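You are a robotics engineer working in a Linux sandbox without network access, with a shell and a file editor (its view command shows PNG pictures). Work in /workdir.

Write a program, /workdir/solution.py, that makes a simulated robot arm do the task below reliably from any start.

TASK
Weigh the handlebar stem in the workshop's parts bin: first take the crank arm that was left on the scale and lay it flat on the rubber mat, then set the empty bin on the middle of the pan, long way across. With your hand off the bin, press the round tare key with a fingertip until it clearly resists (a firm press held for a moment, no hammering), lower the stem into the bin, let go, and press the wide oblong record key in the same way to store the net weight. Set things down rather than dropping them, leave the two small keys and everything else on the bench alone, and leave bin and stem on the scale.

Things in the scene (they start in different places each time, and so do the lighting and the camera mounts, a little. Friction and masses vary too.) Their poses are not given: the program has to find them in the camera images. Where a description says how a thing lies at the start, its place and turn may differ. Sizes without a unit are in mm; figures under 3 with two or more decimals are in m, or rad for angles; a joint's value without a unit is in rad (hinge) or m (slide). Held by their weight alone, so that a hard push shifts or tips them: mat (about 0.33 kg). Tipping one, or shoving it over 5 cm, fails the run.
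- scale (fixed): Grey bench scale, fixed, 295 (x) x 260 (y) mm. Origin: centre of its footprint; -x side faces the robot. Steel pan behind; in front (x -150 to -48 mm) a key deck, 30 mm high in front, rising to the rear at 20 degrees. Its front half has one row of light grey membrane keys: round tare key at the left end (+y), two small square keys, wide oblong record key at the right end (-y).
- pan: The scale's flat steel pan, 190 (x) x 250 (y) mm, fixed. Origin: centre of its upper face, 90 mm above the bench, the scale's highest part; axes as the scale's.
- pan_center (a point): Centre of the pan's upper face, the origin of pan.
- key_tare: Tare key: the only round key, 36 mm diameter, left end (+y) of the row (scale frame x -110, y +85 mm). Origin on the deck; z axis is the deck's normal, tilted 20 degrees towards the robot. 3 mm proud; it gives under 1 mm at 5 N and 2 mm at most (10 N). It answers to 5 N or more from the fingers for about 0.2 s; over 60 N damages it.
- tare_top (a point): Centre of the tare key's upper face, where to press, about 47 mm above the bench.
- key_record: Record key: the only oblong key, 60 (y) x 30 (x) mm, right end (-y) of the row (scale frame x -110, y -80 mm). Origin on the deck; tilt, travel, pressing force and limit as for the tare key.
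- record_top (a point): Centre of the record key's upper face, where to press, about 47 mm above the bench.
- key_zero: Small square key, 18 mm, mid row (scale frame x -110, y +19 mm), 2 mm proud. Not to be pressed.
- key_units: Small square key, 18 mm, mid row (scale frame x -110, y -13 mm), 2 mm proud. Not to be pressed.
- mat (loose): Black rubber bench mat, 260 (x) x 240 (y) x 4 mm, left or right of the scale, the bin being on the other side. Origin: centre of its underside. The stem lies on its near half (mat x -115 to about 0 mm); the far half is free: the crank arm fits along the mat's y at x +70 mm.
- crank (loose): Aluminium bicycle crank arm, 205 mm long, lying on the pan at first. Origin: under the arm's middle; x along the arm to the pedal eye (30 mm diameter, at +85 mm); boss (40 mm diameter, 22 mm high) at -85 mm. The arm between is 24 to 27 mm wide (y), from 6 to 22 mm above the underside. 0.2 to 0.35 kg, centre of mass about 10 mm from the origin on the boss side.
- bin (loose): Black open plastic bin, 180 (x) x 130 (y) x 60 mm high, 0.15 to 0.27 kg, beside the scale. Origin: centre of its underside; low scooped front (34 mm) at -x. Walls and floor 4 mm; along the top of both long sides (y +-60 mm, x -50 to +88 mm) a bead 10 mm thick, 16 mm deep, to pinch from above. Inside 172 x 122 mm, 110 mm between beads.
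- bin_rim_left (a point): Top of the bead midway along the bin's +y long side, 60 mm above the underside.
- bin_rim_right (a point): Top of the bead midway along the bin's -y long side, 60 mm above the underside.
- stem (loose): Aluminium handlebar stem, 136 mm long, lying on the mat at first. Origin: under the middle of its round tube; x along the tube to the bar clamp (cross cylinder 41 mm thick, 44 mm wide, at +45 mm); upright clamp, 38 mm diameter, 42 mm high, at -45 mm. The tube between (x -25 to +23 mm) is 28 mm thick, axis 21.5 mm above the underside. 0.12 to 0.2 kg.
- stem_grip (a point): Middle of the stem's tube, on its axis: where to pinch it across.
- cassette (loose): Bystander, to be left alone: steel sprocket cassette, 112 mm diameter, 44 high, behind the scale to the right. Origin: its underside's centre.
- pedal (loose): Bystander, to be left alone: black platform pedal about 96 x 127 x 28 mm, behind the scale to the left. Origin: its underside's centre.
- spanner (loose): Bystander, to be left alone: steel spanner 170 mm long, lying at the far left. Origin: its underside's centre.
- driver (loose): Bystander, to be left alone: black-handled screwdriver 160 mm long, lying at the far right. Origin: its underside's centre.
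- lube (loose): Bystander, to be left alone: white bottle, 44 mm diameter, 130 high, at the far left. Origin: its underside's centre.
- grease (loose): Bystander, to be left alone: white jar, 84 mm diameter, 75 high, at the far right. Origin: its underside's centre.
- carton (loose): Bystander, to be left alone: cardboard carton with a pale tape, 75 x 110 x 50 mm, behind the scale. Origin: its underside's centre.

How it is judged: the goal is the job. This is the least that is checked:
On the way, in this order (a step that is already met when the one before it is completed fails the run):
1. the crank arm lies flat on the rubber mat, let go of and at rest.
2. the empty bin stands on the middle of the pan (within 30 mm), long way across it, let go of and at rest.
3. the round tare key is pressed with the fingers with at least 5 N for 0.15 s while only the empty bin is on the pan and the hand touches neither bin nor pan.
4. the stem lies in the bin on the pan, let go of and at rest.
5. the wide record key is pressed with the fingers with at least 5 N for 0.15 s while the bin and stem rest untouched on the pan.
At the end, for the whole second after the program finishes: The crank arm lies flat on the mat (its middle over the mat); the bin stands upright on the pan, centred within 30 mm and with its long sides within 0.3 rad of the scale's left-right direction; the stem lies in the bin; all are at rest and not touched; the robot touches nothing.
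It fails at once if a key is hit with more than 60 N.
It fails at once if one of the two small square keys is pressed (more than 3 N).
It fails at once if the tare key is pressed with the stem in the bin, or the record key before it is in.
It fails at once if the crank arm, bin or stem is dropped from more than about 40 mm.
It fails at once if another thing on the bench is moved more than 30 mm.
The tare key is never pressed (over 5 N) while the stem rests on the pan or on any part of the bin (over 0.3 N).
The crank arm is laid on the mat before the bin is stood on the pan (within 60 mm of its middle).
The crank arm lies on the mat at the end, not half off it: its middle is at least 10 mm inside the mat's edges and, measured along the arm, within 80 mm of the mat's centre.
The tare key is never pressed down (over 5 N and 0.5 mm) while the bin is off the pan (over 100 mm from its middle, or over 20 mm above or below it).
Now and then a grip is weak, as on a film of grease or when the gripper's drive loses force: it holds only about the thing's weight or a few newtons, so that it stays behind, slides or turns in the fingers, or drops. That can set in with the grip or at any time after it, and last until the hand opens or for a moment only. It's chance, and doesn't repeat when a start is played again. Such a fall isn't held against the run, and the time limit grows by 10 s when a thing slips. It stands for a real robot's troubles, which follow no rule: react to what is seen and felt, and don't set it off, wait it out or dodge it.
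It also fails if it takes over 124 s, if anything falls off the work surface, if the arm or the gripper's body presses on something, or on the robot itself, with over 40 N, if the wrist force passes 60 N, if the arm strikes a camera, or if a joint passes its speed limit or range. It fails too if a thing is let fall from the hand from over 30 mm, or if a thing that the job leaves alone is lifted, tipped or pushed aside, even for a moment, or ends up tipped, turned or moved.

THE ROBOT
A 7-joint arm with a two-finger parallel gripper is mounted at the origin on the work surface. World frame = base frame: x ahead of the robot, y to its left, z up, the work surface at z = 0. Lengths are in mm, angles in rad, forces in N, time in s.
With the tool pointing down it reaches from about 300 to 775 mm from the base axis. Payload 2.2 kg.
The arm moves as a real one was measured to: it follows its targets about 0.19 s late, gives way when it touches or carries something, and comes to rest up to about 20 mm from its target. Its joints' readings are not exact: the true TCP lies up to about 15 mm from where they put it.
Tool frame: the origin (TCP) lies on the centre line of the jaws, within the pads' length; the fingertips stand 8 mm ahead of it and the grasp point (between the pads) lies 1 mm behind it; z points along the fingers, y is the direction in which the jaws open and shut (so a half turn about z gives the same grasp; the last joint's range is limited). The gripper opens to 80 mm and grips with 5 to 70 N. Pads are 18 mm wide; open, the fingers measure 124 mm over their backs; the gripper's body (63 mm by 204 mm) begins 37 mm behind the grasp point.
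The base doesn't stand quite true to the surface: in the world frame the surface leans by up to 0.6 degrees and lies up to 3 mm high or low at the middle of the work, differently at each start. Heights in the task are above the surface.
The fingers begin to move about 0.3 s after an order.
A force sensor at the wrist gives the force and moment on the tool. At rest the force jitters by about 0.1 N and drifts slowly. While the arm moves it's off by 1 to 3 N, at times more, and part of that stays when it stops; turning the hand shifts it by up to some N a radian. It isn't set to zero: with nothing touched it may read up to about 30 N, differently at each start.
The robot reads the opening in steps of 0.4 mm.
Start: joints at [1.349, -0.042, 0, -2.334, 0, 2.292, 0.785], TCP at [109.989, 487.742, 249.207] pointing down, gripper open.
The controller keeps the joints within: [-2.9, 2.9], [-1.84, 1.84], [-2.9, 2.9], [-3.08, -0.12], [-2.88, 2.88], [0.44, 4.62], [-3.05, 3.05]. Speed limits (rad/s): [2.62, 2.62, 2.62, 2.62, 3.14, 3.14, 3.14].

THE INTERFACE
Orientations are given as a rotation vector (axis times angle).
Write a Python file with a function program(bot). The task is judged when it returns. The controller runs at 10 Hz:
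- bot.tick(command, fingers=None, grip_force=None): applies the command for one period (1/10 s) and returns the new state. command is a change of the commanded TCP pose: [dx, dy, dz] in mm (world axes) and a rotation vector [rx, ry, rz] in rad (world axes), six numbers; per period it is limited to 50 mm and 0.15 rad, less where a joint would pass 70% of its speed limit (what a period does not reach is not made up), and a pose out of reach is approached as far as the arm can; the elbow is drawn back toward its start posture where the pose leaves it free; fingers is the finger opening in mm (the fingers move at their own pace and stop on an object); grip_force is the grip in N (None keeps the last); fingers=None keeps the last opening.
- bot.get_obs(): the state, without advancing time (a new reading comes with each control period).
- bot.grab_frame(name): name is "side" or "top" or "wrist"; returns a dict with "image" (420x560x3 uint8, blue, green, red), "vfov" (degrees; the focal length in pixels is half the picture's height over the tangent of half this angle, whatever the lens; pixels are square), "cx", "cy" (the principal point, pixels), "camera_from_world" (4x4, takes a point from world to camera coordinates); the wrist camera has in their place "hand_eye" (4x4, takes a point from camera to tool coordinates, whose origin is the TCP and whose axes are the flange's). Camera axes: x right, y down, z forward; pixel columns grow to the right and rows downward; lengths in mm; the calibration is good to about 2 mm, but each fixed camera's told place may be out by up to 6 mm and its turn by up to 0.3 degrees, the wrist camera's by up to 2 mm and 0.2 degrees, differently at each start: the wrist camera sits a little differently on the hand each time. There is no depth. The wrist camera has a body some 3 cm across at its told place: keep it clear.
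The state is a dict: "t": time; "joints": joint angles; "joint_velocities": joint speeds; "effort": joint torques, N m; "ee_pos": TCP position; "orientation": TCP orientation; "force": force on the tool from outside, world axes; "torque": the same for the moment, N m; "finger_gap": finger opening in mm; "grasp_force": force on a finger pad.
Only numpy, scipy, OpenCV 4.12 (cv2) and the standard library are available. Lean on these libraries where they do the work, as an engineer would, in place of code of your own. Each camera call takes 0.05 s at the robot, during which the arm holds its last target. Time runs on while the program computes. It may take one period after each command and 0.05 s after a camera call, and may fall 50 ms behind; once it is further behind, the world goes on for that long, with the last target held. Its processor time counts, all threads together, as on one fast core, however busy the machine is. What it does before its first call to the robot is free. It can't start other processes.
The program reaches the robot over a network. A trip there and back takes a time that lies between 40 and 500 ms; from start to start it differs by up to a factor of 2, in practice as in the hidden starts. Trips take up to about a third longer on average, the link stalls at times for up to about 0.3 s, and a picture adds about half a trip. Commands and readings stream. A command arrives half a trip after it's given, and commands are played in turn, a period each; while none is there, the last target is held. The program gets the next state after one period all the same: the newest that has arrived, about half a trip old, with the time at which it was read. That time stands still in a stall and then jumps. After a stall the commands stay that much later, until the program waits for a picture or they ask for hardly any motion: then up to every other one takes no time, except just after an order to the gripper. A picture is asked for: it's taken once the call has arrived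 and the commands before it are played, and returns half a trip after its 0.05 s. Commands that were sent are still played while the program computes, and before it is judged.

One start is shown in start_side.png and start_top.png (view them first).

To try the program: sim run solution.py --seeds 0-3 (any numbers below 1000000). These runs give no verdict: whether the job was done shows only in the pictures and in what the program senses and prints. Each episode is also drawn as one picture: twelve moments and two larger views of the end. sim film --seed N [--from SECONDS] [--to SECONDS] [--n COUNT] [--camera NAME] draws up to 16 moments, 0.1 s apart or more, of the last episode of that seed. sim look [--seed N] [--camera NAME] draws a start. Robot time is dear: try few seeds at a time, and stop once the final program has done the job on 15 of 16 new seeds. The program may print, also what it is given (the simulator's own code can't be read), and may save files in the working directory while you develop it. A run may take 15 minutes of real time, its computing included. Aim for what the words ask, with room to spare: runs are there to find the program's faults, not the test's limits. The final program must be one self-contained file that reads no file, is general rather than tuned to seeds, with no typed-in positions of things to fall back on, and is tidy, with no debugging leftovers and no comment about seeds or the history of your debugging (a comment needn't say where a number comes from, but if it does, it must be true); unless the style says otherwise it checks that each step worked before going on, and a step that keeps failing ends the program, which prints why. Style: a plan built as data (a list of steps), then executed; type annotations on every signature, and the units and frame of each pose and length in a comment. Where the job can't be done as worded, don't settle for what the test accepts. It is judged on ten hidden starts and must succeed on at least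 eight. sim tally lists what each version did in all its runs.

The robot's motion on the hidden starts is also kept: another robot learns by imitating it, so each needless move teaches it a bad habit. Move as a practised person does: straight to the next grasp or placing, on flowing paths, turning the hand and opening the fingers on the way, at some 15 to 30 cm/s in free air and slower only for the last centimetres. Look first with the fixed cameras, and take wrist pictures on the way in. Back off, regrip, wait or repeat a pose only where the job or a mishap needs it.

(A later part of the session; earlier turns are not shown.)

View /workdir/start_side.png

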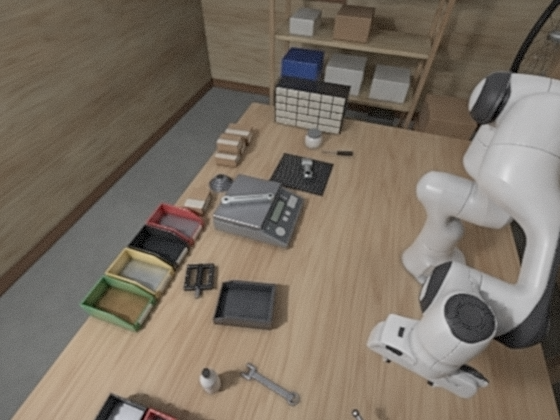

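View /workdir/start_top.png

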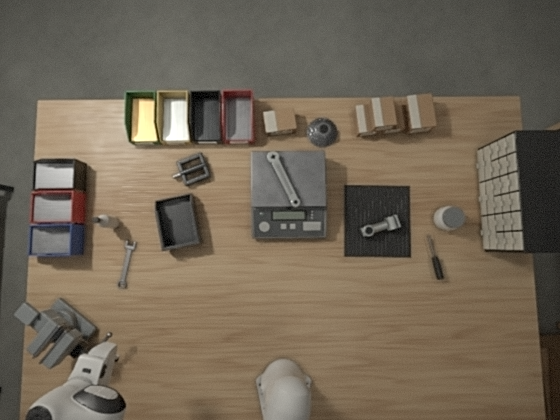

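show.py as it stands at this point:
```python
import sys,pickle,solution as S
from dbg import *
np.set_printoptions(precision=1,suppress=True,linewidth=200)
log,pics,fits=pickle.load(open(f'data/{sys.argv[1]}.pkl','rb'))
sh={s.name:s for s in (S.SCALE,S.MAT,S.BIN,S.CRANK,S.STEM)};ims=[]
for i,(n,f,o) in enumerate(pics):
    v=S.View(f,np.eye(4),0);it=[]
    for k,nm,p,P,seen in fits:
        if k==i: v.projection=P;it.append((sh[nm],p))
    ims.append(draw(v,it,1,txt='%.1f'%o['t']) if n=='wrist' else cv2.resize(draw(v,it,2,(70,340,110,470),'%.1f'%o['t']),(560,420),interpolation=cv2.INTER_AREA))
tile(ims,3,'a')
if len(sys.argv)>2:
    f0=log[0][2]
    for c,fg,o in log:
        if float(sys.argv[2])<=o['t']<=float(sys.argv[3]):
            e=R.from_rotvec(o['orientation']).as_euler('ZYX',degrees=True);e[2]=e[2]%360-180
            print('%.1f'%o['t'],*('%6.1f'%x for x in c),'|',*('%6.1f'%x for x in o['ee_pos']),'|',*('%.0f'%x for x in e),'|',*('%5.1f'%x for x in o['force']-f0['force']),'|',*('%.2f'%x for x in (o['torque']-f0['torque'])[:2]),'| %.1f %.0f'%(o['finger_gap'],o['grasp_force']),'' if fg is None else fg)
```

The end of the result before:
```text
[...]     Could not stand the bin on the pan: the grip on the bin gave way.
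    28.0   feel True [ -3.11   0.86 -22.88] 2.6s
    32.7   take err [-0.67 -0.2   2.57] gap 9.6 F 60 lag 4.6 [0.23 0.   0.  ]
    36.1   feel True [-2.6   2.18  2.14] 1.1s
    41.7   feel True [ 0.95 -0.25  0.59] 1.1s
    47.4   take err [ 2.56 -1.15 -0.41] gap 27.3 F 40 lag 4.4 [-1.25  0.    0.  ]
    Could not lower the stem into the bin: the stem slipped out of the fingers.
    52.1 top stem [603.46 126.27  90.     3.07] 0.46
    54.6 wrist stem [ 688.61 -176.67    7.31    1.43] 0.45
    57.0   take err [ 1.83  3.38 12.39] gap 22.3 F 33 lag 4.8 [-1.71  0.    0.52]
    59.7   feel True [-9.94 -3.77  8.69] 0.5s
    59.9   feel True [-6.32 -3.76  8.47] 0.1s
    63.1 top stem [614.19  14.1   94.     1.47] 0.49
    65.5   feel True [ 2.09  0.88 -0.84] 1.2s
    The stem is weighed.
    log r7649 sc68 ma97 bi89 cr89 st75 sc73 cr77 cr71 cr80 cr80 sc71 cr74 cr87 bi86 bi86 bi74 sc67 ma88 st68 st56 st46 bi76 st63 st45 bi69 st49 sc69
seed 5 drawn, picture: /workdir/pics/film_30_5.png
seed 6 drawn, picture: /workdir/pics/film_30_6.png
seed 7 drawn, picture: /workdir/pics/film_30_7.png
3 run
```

```bash
cd /workdir; sed -i 's/tile(ims,3,/tile(ims,4,/' show.py; python3 show.py r6054; cp pics/a.png pics/b.png;python3 show.py r7649 25 28.5; cp pics/a.png pics/c.png; python3 show.py r9555 26 29;python3 show.py r9555 52 62
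```

View /workdir/pics/a.png

View /workdir/pics/b.png

View /workdir/pics/c.png

```text
25.0  477.9  369.2   61.5 |  476.8  365.0   58.3 | 15 0 -0 |  -0.0  -1.7   0.2 | -0.03 -0.04 | 18.4 0 
25.1  477.9  369.2   61.5 |  476.8  365.6   58.5 | 15 0 -0 |   0.1  -1.0   0.9 | 0.14 -0.11 | 9.6 60 
25.2  477.9  369.2   63.8 |  476.8  365.8   58.5 | 14 0 -0 |  -1.0  -2.3   1.7 | -0.11 0.18 | 9.2 60 
25.3  477.7  369.1   71.1 |  476.8  365.9   58.5 | 14 0 -0 |   0.1  -1.4  -0.4 | 0.07 -0.07 | 9.6 33 
25.4  477.5  369.0   82.9 |  476.8  365.9   58.4 | 14 0 -0 |  -0.9  -2.3   2.5 | -0.12 0.16 | 9.6 27 
25.5  477.3  369.0   79.4 |  476.9  366.1   58.5 | 14 0 -0 |  -0.4  -1.6   1.0 | -0.01 0.04 | 9.6 27 
25.6  477.1  368.9   75.9 |  477.0  366.3   58.6 | 14 0 -0 |  -0.4  -1.8  -1.4 | 0.07 -0.03 | 9.6 27 
25.7  477.0  368.8   72.4 |  477.4  367.3   60.1 | 14 0 -0 |  -0.4  -1.5  -2.7 | 0.09 -0.01 | 9.6 27 
25.8  476.7  368.4   68.9 |  478.8  368.8   64.7 | 14 -0 -0 |  -0.2  -0.9  -2.1 | 0.11 -0.03 | 9.6 27 
25.9  476.1  367.7   65.4 |  480.0  369.9   68.2 | 14 -1 0 |  -0.2  -0.8  -1.6 | 0.10 -0.04 | 9.6 27 
26.0  475.3  366.9   61.9 |  480.0  369.9   68.5 | 14 -1 0 |  -0.4  -1.1  -2.2 | 0.08 0.02 | 9.6 27 
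26.1  474.7  366.3   58.4 |  480.0  369.7   68.2 | 13 -1 -0 |  -0.3  -1.2  -1.8 | 0.09 0.00 | 9.6 27 
26.2  474.2  365.9   54.9 |  479.4  369.2   67.1 | 13 -1 -0 |  -0.3  -1.1  -1.9 | 0.11 -0.02 | 9.6 27 
26.3  473.9  365.6   51.4 |  478.4  368.1   64.7 | 13 -0 -0 |  -0.1  -1.0  -1.1 | 0.12 -0.03 | 9.6 27 
26.4  473.8  365.5   47.9 |  477.3  367.3   62.0 | 13 -0 -0 |  -0.0  -0.7   2.3 | 0.20 -0.04 | 9.6 27 
26.5  473.8  365.5   44.4 |  477.2  367.3   61.8 | 13 -0 -0 |   0.2  -0.7   2.8 | 0.20 -0.03 | 9.6 27 
26.6  473.7  365.3   40.9 |  477.1  367.3   61.4 | 13 -0 -0 |   0.2  -1.0   3.5 | 0.19 -0.00 | 9.6 27 
26.7  473.7  365.3   37.4 |  476.9  367.4   59.8 | 13 -0 -0 |  -0.2  -0.8   3.2 | 0.24 0.01 | 9.6 27 
26.8  473.4  365.0   35.6 |  476.4  367.4   56.6 | 13 -0 -0 |  -0.5   0.1   2.8 | 0.28 0.01 | 9.6 27 
26.9  473.3  364.6   33.9 |  475.7  367.4   52.4 | 13 -0 -0 |   0.2  -0.6   2.5 | 0.35 0.03 | 9.6 27 
27.0  473.4  364.4   32.1 |  474.9  367.6   48.1 | 13 -0 -0 |  -0.1   0.2   2.1 | 0.45 0.04 | 9.6 27 
27.1  473.4  364.4   30.4 |  474.1  367.8   44.3 | 13 -0 -0 |   0.4  -0.4   1.1 | 0.20 -0.12 | 7.1 0 
27.2  473.4  364.4   28.6 |  473.5  366.8   40.5 | 13 0 -0 |   0.2  -0.5   1.9 | 0.40 0.05 | 3.9 27 
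27.3  473.4  364.4   26.9 |  473.3  366.7   38.7 | 13 0 -0 |  -0.2  -0.3   2.4 | 0.41 0.06 | 3.9 27 
27.4  473.4  364.4   25.1 |  473.3  366.7   37.7 | 13 0 -0 |  -0.3   0.1   2.3 | 0.41 0.07 | 3.9 27 
27.5  473.4  364.4   23.4 |  473.2  366.7   36.8 | 13 0 -0 |  -0.5   0.4   2.3 | 0.43 0.06 | 3.9 27 
27.6  473.4  364.4   21.6 |  473.0  366.7   35.6 | 13 0 -0 |  -0.2   0.4   2.7 | 0.45 0.05 | 3.9 27 
27.7  473.4  364.4   19.9 |  472.8  366.6   34.0 | 13 -0 -0 |  -0.4   0.2   2.8 | 0.44 0.04 | 3.9 27 
27.8  473.4  364.4   18.1 |  472.5  366.4   32.2 | 13 0 -0 |  -0.2  -0.2   3.1 | 0.40 0.04 | 3.9 27 
27.9  473.4  364.4   16.4 |  472.5  366.3   31.3 | 13 -0 -0 |  -2.9  -1.9   7.4 | 0.03 0.43 | 3.9 27 
28.0  473.4  364.4   14.6 |  472.5  366.3   31.3 | 13 -0 -0 |  -2.8  -1.9   8.0 | 0.02 0.44 | 3.9 27 
28.1  472.5  366.3   32.3 |  472.5  366.3   31.3 | 13 -0 -0 |  -3.0  -1.9   8.8 | 0.01 0.48 | 3.9 27 26
28.2  472.5  366.3   32.3 |  472.5  366.3   31.2 | 13 -0 -0 |  -3.1  -2.0   9.4 | -0.02 0.50 | 3.9 27 
28.3  472.5  366.3   32.3 |  472.4  366.3   31.2 | 13 -0 -0 |  -3.3  -1.9  10.0 | -0.03 0.52 | 3.9 27 
28.4  472.5  366.3   32.3 |  472.5  366.4   31.3 | 13 -0 -0 |  -1.4  -1.5   5.1 | 0.07 0.15 | 3.9 27 
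26.0  403.6  334.2   76.4 |  404.2  331.4   52.1 | -22 -0 -1 |   1.8  -1.9   1.8 | -0.25 -0.05 | 9.2 60 
26.1  403.2  334.0   93.4 |  403.9  331.9   52.3 | -22 -0 -1 |   1.7  -1.9   0.3 | -0.24 -0.06 | 9.2 60 
26.2  403.1  333.6  115.1 |  404.1  333.1   53.9 | -22 -0 -1 |   1.8  -0.9  -2.1 | -0.35 -0.05 | 9.2 60 
26.3  405.1  329.6  140.1 |  405.4  335.0   58.7 | -22 -0 -0 |   1.9  -0.9  -2.5 | -0.29 -0.07 | 9.2 60 
26.4  411.3  318.0  161.9 |  406.9  335.9   69.0 | -22 -0 -0 |   2.7  -1.6  -4.0 | -0.32 -0.07 | 9.2 60 
26.5  422.4  299.7  175.2 |  408.8  335.8   86.2 | -22 -0 -0 |   2.0  -0.1  -3.5 | -0.23 -0.03 | 9.2 60 
26.6  435.7  278.5  179.7 |  411.2  334.5  109.5 | -23 -0 -0 |   1.4  -0.2  -3.8 | -0.25 0.01 | 9.2 60 
26.7  449.3  256.9  179.9 |  415.9  328.9  135.6 | -24 -0 -0 |   0.8  -1.2  -1.6 | -0.17 0.03 | 9.2 60 
26.8  462.8  235.3  179.9 |  425.0  316.1  158.6 | -27 -1 -0 |  -0.2  -1.1   0.3 | -0.15 0.05 | 9.2 60 
26.9  476.4  213.7  179.9 |  437.6  295.4  173.0 | -31 -1 -0 |   2.2   0.5   1.0 | -0.19 0.01 | 9.2 60 
27.0  489.9  192.1  180.1 |  451.4  270.3  177.9 | -35 -1 0 |   3.4  -0.4  -1.4 | -0.32 -0.03 | 9.2 60 
27.1  503.5  170.5  180.2 |  464.4  244.6  177.1 | -40 -1 -0 |   2.5  -2.3  -1.3 | -0.38 -0.02 | 9.2 60 
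27.2  517.0  148.9  180.4 |  476.0  220.2  176.2 | -45 -1 -0 |   1.7  -0.2   0.4 | -0.35 0.02 | 9.2 60 
27.3  530.6  127.3  180.8 |  485.9  197.0  175.6 | -50 -1 -0 |   2.1  -0.2  -1.1 | -0.34 -0.04 | 9.9 5 
27.4  544.3  105.7  181.3 |  495.9  174.9  175.6 | -55 -1 -0 |   2.5  -2.8  -2.7 | -0.38 0.07 | 11.0 5 
27.5  558.0   84.0  181.7 |  507.3  153.5  176.2 | -60 -1 0 |   1.8  -1.9  -1.0 | -0.34 0.08 | 10.6 5 
27.6  571.2   63.1  180.9 |  519.6  132.2  177.2 | -65 -1 0 |   1.6  -3.4  -0.7 | -0.34 0.10 | 10.6 5 
27.7  582.0   46.1  178.0 |  532.5  110.9  178.1 | -70 -1 0 |   1.1  -2.8  -1.2 | -0.34 0.11 | 10.6 5 
27.8  589.9   33.8  172.7 |  545.6   89.6  178.9 | -75 -1 0 |   1.3  -2.2  -2.7 | -0.35 0.12 | 10.6 5 
27.9  594.0   27.4  165.3 |  558.4   68.7  178.9 | -79 -1 0 |   2.5  -0.8  -2.1 | -0.37 0.08 | 10.6 5 
28.0  594.8   26.2  159.6 |  570.0   49.8  177.3 | -84 -1 0 |   1.9  -2.9   0.2 | -0.41 0.10 | 10.6 5 
28.1  595.0   26.2  156.0 |  579.3   35.0  173.3 | -87 -1 1 |   1.8  -3.0  -0.7 | -0.45 0.09 | 10.6 5 
28.2  595.5   26.3  152.5 |  585.0   25.6  166.6 | -89 -1 0 |   2.1  -3.1  -0.3 | -0.44 0.05 | 10.6 5 
28.3  596.9   26.5  149.0 |  587.3   21.4  159.0 | -90 -1 -0 |   2.5  -3.0  -2.0 | -0.41 0.09 | 10.6 5 
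28.4  598.3   27.2  145.5 |  587.9   21.1  152.8 | -90 -1 -1 |   2.1  -3.2  -1.1 | -0.32 0.04 | 10.3 5 
28.5  599.3   27.7  142.0 |  588.2   22.9  149.1 | -90 -1 -1 |   1.1  -2.5  -1.1 | -0.30 0.05 | 9.9 5 
28.6  600.1   27.6  138.5 |  588.9   24.5  147.0 | -91 -1 -1 |   0.6  -2.7  -0.6 | -0.27 0.03 | 9.9 5 
28.7  600.8   27.2  136.7 |  589.8   25.3  145.3 | -91 -1 -1 |   0.9  -3.0  -0.4 | -0.29 0.04 | 9.9 5 
28.8  601.4   26.8  135.0 |  591.0   25.8  143.3 | -91 -1 -1 |   0.4  -2.9   0.5 | -0.33 0.01 | 9.9 5 
28.9  601.4   26.8  133.2 |  591.9   26.0  140.7 | -91 -1 -1 |   0.8  -2.7   0.1 | -0.29 0.03 | 10.3 5 
52.0  648.9  -12.6  214.2 |  606.6  -89.1  208.0 | -102 0 0 |   1.4  -2.1  -1.5 | -0.37 0.12 | 27.3 40 
52.1  659.2    9.3  206.3 |  616.4  -66.5  209.4 | -100 0 0 |  -0.8  -1.8  -1.8 | -0.35 0.10 | 27.3 40 
52.2  666.8   25.3  189.1 |  626.6  -43.6  210.6 | -98 0 0 |   0.6  -3.3  -1.4 | -0.38 0.06 | 27.3 40 
52.3  670.2   32.2  170.1 |  636.9  -20.6  210.9 | -97 0 0 |   1.7  -2.9  -2.7 | -0.35 0.09 | 27.3 40 
52.4  671.4   34.3  154.6 |  646.8    1.5  207.6 | -95 0 1 |   2.2  -0.7   0.2 | -0.27 -0.02 | 27.3 40 
52.5  671.8   34.6  143.8 |  653.9   20.3  197.2 | -94 0 0 |   0.7  -2.1  -0.0 | -0.18 -0.03 | 27.3 40 
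52.6  672.5   34.6  137.9 |  657.2   32.7  180.2 | -93 0 -1 |   0.3  -2.1  -2.3 | -0.22 0.02 | 27.3 40 
52.7  675.3   34.4  134.4 |  659.7   38.0  161.0 | -92 0 -1 |   2.0  -1.6  -2.6 | -0.23 -0.03 | 27.3 40 
52.8  677.6   33.6  130.9 |  661.3   37.9  144.0 | -92 0 -1 |   0.9  -2.0  -2.4 | -0.31 -0.04 | 27.3 40 
52.9  679.0   33.4  127.4 |  662.7   35.5  132.6 | -93 0 -2 |   0.7  -2.4  -3.2 | -0.37 -0.01 | 27.3 40 
53.0  680.0   33.9  123.9 |  664.7   33.5  127.4 | -93 0 -2 |   1.3  -2.8  -2.7 | -0.37 -0.02 | 27.3 40 
53.1  680.7   34.7  120.4 |  667.4   32.5  125.7 | -93 0 -1 |   1.3  -2.7  -1.7 | -0.35 -0.05 | 27.3 40 
53.2  681.1   35.4  116.9 |  669.5   32.3  124.6 | -93 0 -1 |   1.3  -3.0  -1.0 | -0.35 -0.05 | 27.3 40 
53.3  681.4   35.9  115.2 |  670.8   32.6  122.9 | -93 -0 -1 |  -0.5  -2.8   2.3 | -0.43 0.26 | 27.3 42 
53.4  681.4   35.9  113.4 |  671.8   32.9  122.7 | -93 -0 -1 |  -0.6  -3.1   3.1 | -0.48 0.29 | 27.3 42 
53.5  681.4   35.9  111.7 |  672.6   33.1  122.6 | -93 -0 -1 |  -1.1  -3.2   4.5 | -0.46 0.37 | 27.3 41 
53.6  672.6   33.1  123.6 |  673.0   33.2  122.5 | -93 -0 -1 |  -1.4  -2.9   5.4 | -0.45 0.46 | 27.3 41 44
53.7  672.6   33.1  123.6 |  673.1   33.3  122.5 | -93 -1 -1 |  -1.7  -3.1   6.3 | -0.41 0.56 | 27.3 41 
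53.8  672.6   33.1  123.6 |  673.2   33.3  122.5 | -93 -1 -1 |  -1.6  -2.7   7.0 | -0.31 0.59 | 27.3 41 
53.9  672.6   33.1  123.6 |  673.2   33.2  122.6 | -93 -1 -1 |  -0.9  -2.1   4.2 | -0.19 0.40 | 27.3 41 
54.0  672.6   33.1  123.6 |  673.2   33.2  122.6 | -93 -1 -1 |  -0.1  -2.4   2.4 | -0.27 0.21 | 28.3 1 
54.1  672.6   33.1  123.6 |  673.2   32.7  122.5 | -93 -1 -1 |  -0.5  -2.4   1.9 | -0.29 0.22 | 36.5 1 
54.2  672.5   33.1  126.0 |  673.2   32.3  122.4 | -93 -1 -1 |  -0.1  -2.1   2.2 | -0.26 0.19 | 42.8 1 
54.3  672.2   33.3  133.2 |  673.2   32.2  122.4 | -93 -1 -1 |  -0.6  -2.2   2.9 | -0.27 0.24 | 43.9 1 
54.4  671.4   33.1  145.0 |  673.2   32.3  122.3 | -93 -1 -1 |  -0.5  -2.3   3.0 | -0.27 0.27 | 43.9 1 
54.5  668.5   32.1  161.1 |  673.2   32.3  122.4 | -93 -1 -1 |  -0.1  -2.3   0.8 | -0.27 0.23 | 43.9 1 
54.6  660.0   28.6  179.5 |  673.5   32.3  123.3 | -93 -1 -1 |   0.4  -2.7  -1.4 | -0.32 0.22 | 43.9 0 0
54.7  646.6   23.1  187.8 |  675.0   32.3  128.2 | -93 -1 -1 |  -0.2  -3.3  -2.0 | -0.33 0.23 | 43.9 0 
54.8  633.1   17.5  187.4 |  677.1   32.2  139.4 | -92 -1 0 |   2.0  -2.6  -1.0 | -0.31 -0.01 | 43.9 0 
54.8  619.5   11.8  184.7 |  677.2   32.1  141.9 | -92 -1 0 |   1.4  -1.8  -0.6 | -0.26 -0.01 | 43.9 0 
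55.0  606.0    6.1  182.1 |  669.8   28.8  172.4 | -85 -1 1 |   3.5  -2.1   3.2 | -0.27 -0.03 | 42.8 0 
55.1  592.3   -0.0  180.0 |  657.3   24.2  181.7 | -80 -2 0 |   1.8  -2.3   0.9 | -0.34 0.08 | 34.7 0 
55.2  578.7   -6.2  178.4 |  645.5   20.0  185.1 | -77 -2 -0 |   2.0  -0.7  -0.1 | -0.26 0.06 | 25.1 0 
55.3  565.0  -12.4  175.5 |  635.1   15.4  183.2 | -72 -3 -1 |   2.3  -2.9   0.9 | -0.22 -0.02 | 14.9 0 
55.4  551.3  -18.7  172.4 |  623.8    9.7  178.0 | -67 -4 -1 |   1.3  -2.5  -0.6 | -0.19 0.02 | 5.0 0 
55.5  537.6  -25.0  170.0 |  611.4    3.0  172.7 | -61 -5 -1 |   1.9  -2.2   0.1 | -0.21 0.04 | 0.7 0 
55.6  523.8  -31.1  168.4 |  598.4   -4.0  169.0 | -55 -5 -1 |   1.9  -2.5   0.9 | -0.19 0.06 | 0.4 0 
55.7  510.1  -37.0  166.9 |  584.8  -10.8  166.6 | -49 -6 -1 |   2.2  -1.8  -0.6 | -0.18 0.06 | 0.4 0 
55.8  496.5  -42.8  165.0 |  570.9  -17.3  164.4 | -43 -7 -0 |   1.6  -1.7   0.3 | -0.14 0.10 | 0.4 0 
55.9  485.0  -47.7  163.2 |  556.6  -23.6  162.2 | -37 -8 -0 |   1.3  -0.4   0.7 | -0.15 0.12 | 0.4 0 
56.0  476.0  -51.6  161.9 |  542.4  -30.1  160.3 | -31 -9 -0 |   1.5  -1.2   0.0 | -0.19 0.13 | 0.4 0 
56.1  469.5  -54.3  161.0 |  528.1  -36.8  158.7 | -25 -10 -0 |   1.6  -1.5  -0.4 | -0.21 0.22 | 0.4 0 
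56.2  465.6  -55.8  160.6 |  513.8  -42.7  157.0 | -19 -10 -0 |   0.0  -0.1   1.3 | -0.20 0.25 | 0.4 0 
56.3  464.0  -56.2  160.5 |  500.2  -48.0  155.6 | -13 -11 0 |   1.0  -1.5   0.2 | -0.19 0.31 | 0.4 0 
56.8  463.3  -55.8  162.9 |  468.6  -56.4  155.3 | -2 -13 0 |   1.3  -1.1   0.2 | -0.26 0.32 | 0.4 0 
56.9  464.1  -54.3  169.6 |  468.3  -56.4  155.7 | -2 -13 0 |   1.5  -0.9   0.4 | -0.25 0.30 | 0.4 0 
57.0  464.6  -53.6  180.8 |  468.3  -56.4  155.7 | -2 -13 0 |   1.3  -0.6   0.1 | -0.24 0.32 | 0.4 0 
57.1  464.1  -53.3  196.6 |  468.6  -56.4  156.5 | -2 -13 0 |   1.2  -0.6  -0.2 | -0.23 0.36 | 0.4 0 
57.2  460.1  -52.5  216.7 |  469.8  -56.6  159.7 | -2 -13 -0 |   0.5  -1.0  -0.2 | -0.22 0.38 | 0.4 0 58
57.3  448.3  -50.4  238.0 |  471.2  -56.9  166.4 | -2 -14 -0 |   0.9  -0.7  -0.9 | -0.27 0.35 | 0.4 0 
57.4  428.4  -46.8  252.1 |  470.4  -56.7  176.8 | -2 -14 -0 |   1.0  -0.6  -0.8 | -0.26 0.36 | 0.4 0 
57.5  404.6  -42.7  257.6 |  467.9  -56.0  192.6 | -2 -13 -0 |   1.3  -0.2  -0.5 | -0.25 0.31 | 0.4 0 
57.6  380.6  -38.8  258.1 |  461.3  -54.5  212.6 | -2 -12 -0 |   1.8  -1.7   0.1 | -0.30 0.23 | 1.8 0 
57.7  360.4  -35.6  258.1 |  449.3  -51.7  233.2 | -1 -10 0 |   1.3  -0.9   2.4 | -0.27 0.14 | 9.6 0 
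57.8  344.7  -33.2  258.1 |  430.9  -47.9  248.7 | -1 -8 0 |   2.2  -1.0   1.3 | -0.27 0.09 | 19.5 0 
57.9  333.4  -31.6  257.8 |  407.6  -43.5  255.9 | -1 -6 0 |   1.7  -1.5  -0.2 | -0.26 0.10 | 29.4 0 
58.0  326.7  -30.8  256.7 |  384.0  -39.4  257.3 | -1 -4 0 |   1.3  -0.6   0.5 | -0.25 0.12 | 39.3 0 
58.1  324.4  -30.7  255.6 |  363.9  -36.1  256.7 | -1 -2 0 |   0.9  -0.8   1.2 | -0.22 0.06 | 49.6 0 
58.7  326.8  -30.5  255.0 |  330.5  -31.6  253.7 | -1 -0 0 |   1.6  -1.1  -0.0 | -0.24 -0.05 | 58.1 0 
58.8  333.7  -30.0  255.2 |  330.5  -31.6  253.7 | -1 -0 0 |   1.5  -1.2  -0.1 | -0.24 -0.03 | 58.1 0 
58.9  345.2  -28.1  255.3 |  330.5  -31.6  253.7 | -1 -0 0 |   1.5  -1.1  -0.0 | -0.24 -0.03 | 58.1 0 
59.0  361.2  -25.1  255.1 |  330.5  -31.5  253.7 | -1 -0 0 |   1.4  -1.3   0.0 | -0.26 -0.04 | 58.1 0 
59.1  381.8  -21.3  254.6 |  330.8  -30.4  253.7 | -0 -0 0 |   1.7  -1.1   0.1 | -0.25 0.01 | 58.1 0 58
59.2  406.0  -17.1  254.0 |  334.6  -27.9  255.0 | 2 -0 -0 |   1.6  -1.4  -0.5 | -0.24 0.07 | 58.1 0 
59.3  430.7  -13.1  253.3 |  344.3  -24.7  257.7 | 5 -1 -0 |   0.5  -0.7  -1.1 | -0.24 0.07 | 58.1 0 
59.4  455.3   -9.4  252.1 |  359.9  -21.0  260.5 | 9 -1 -0 |   0.8  -0.7   0.4 | -0.20 0.07 | 58.1 0 
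59.5  480.0   -5.6  250.4 |  380.3  -16.9  262.5 | 15 -1 -0 |   1.2  -1.0  -0.0 | -0.20 0.04 | 58.1 0 
59.6  504.7   -1.8  248.5 |  403.6  -13.0  263.0 | 20 -1 -0 |  -0.1  -0.1   2.2 | -0.18 0.03 | 58.1 0 
59.7  529.3    2.2  246.8 |  428.5   -9.3  261.9 | 26 -1 0 |   0.9  -0.5   0.8 | -0.16 -0.02 | 58.1 0 
59.8  554.0    6.3  245.6 |  453.9   -5.8  259.5 | 32 -1 0 |   0.8   1.1   1.2 | -0.15 0.00 | 58.1 0 
59.9  578.6   10.6  244.9 |  479.6   -2.2  256.4 | 38 -1 0 |   1.3  -0.3   0.2 | -0.17 0.00 | 58.1 0 
60.0  603.3   14.9  244.8 |  505.5    1.5  253.3 | 44 -1 -0 |   0.3  -1.4  -0.3 | -0.16 0.02 | 58.1 0 
60.1  627.5   19.3  244.9 |  531.7    5.0  250.5 | 50 -1 -0 |   1.3  -1.8  -0.5 | -0.17 -0.01 | 58.1 0 
60.2  648.1   23.0  245.3 |  556.9    8.4  248.3 | 56 -1 -1 |   0.9  -1.4   1.3 | -0.18 0.04 | 58.1 0 
60.3  664.1   26.2  245.8 |  581.4   12.1  247.3 | 62 -1 -1 |   0.7  -1.3   0.1 | -0.17 0.02 | 58.1 0 
60.4  675.5   28.5  246.3 |  605.3   16.7  247.2 | 68 -1 -1 |   1.7  -1.8  -0.7 | -0.16 0.02 | 58.1 0 
60.5  682.3   30.0  246.6 |  627.6   21.4  247.2 | 73 -1 -1 |   1.1   0.3   0.3 | -0.15 -0.03 | 58.1 0 
60.6  684.6   30.5  247.0 |  646.6   25.6  246.5 | 78 -1 -1 |   1.0  -0.3   1.2 | -0.12 -0.03 | 58.1 0 
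60.7  684.7   30.5  247.5 |  661.7   28.7  245.3 | 81 -1 -1 |   1.5  -0.8   0.9 | -0.13 0.01 | 58.1 0 
60.8  684.7   30.5  247.5 |  672.6   30.4  243.9 | 83 -1 -1 |  -0.1  -0.6   0.0 | -0.11 -0.01 | 58.1 0 
60.9  684.7   30.5  247.5 |  679.2   31.1  242.8 | 84 -1 -1 |   0.2  -0.9   0.1 | -0.14 0.01 | 58.1 0 
61.4  684.5   30.4  245.3 |  683.9   31.1  244.1 | 85 -1 -1 |  -0.1  -0.5   0.5 | -0.15 0.05 | 58.1 0 
61.5  685.0   30.7  240.3 |  683.9   31.1  244.1 | 85 -1 -1 |  -0.2  -0.6   0.4 | -0.15 0.06 | 58.1 0 
61.6  684.9   30.6  230.1 |  683.9   31.1  244.1 | 85 -1 -1 |  -0.3  -0.5   0.4 | -0.14 0.06 | 58.1 0 
61.7  684.3   30.5  215.0 |  683.9   31.1  243.7 | 85 -1 -1 |  -0.4  -0.6   0.6 | -0.14 0.04 | 58.1 0 
61.8  683.6   30.2  195.4 |  683.6   31.1  241.4 | 85 -1 -0 |  -0.4  -0.6   0.9 | -0.14 0.04 | 58.1 0 
61.9  682.9   29.9  172.4 |  682.8   31.1  235.6 | 85 -1 0 |   0.5  -0.5   0.9 | -0.12 0.02 | 58.1 0 
62.0  683.0   29.8  152.8 |  682.5   31.3  225.1 | 85 -1 1 |   0.2  -0.9   1.6 | -0.14 0.04 | 58.1 0
```

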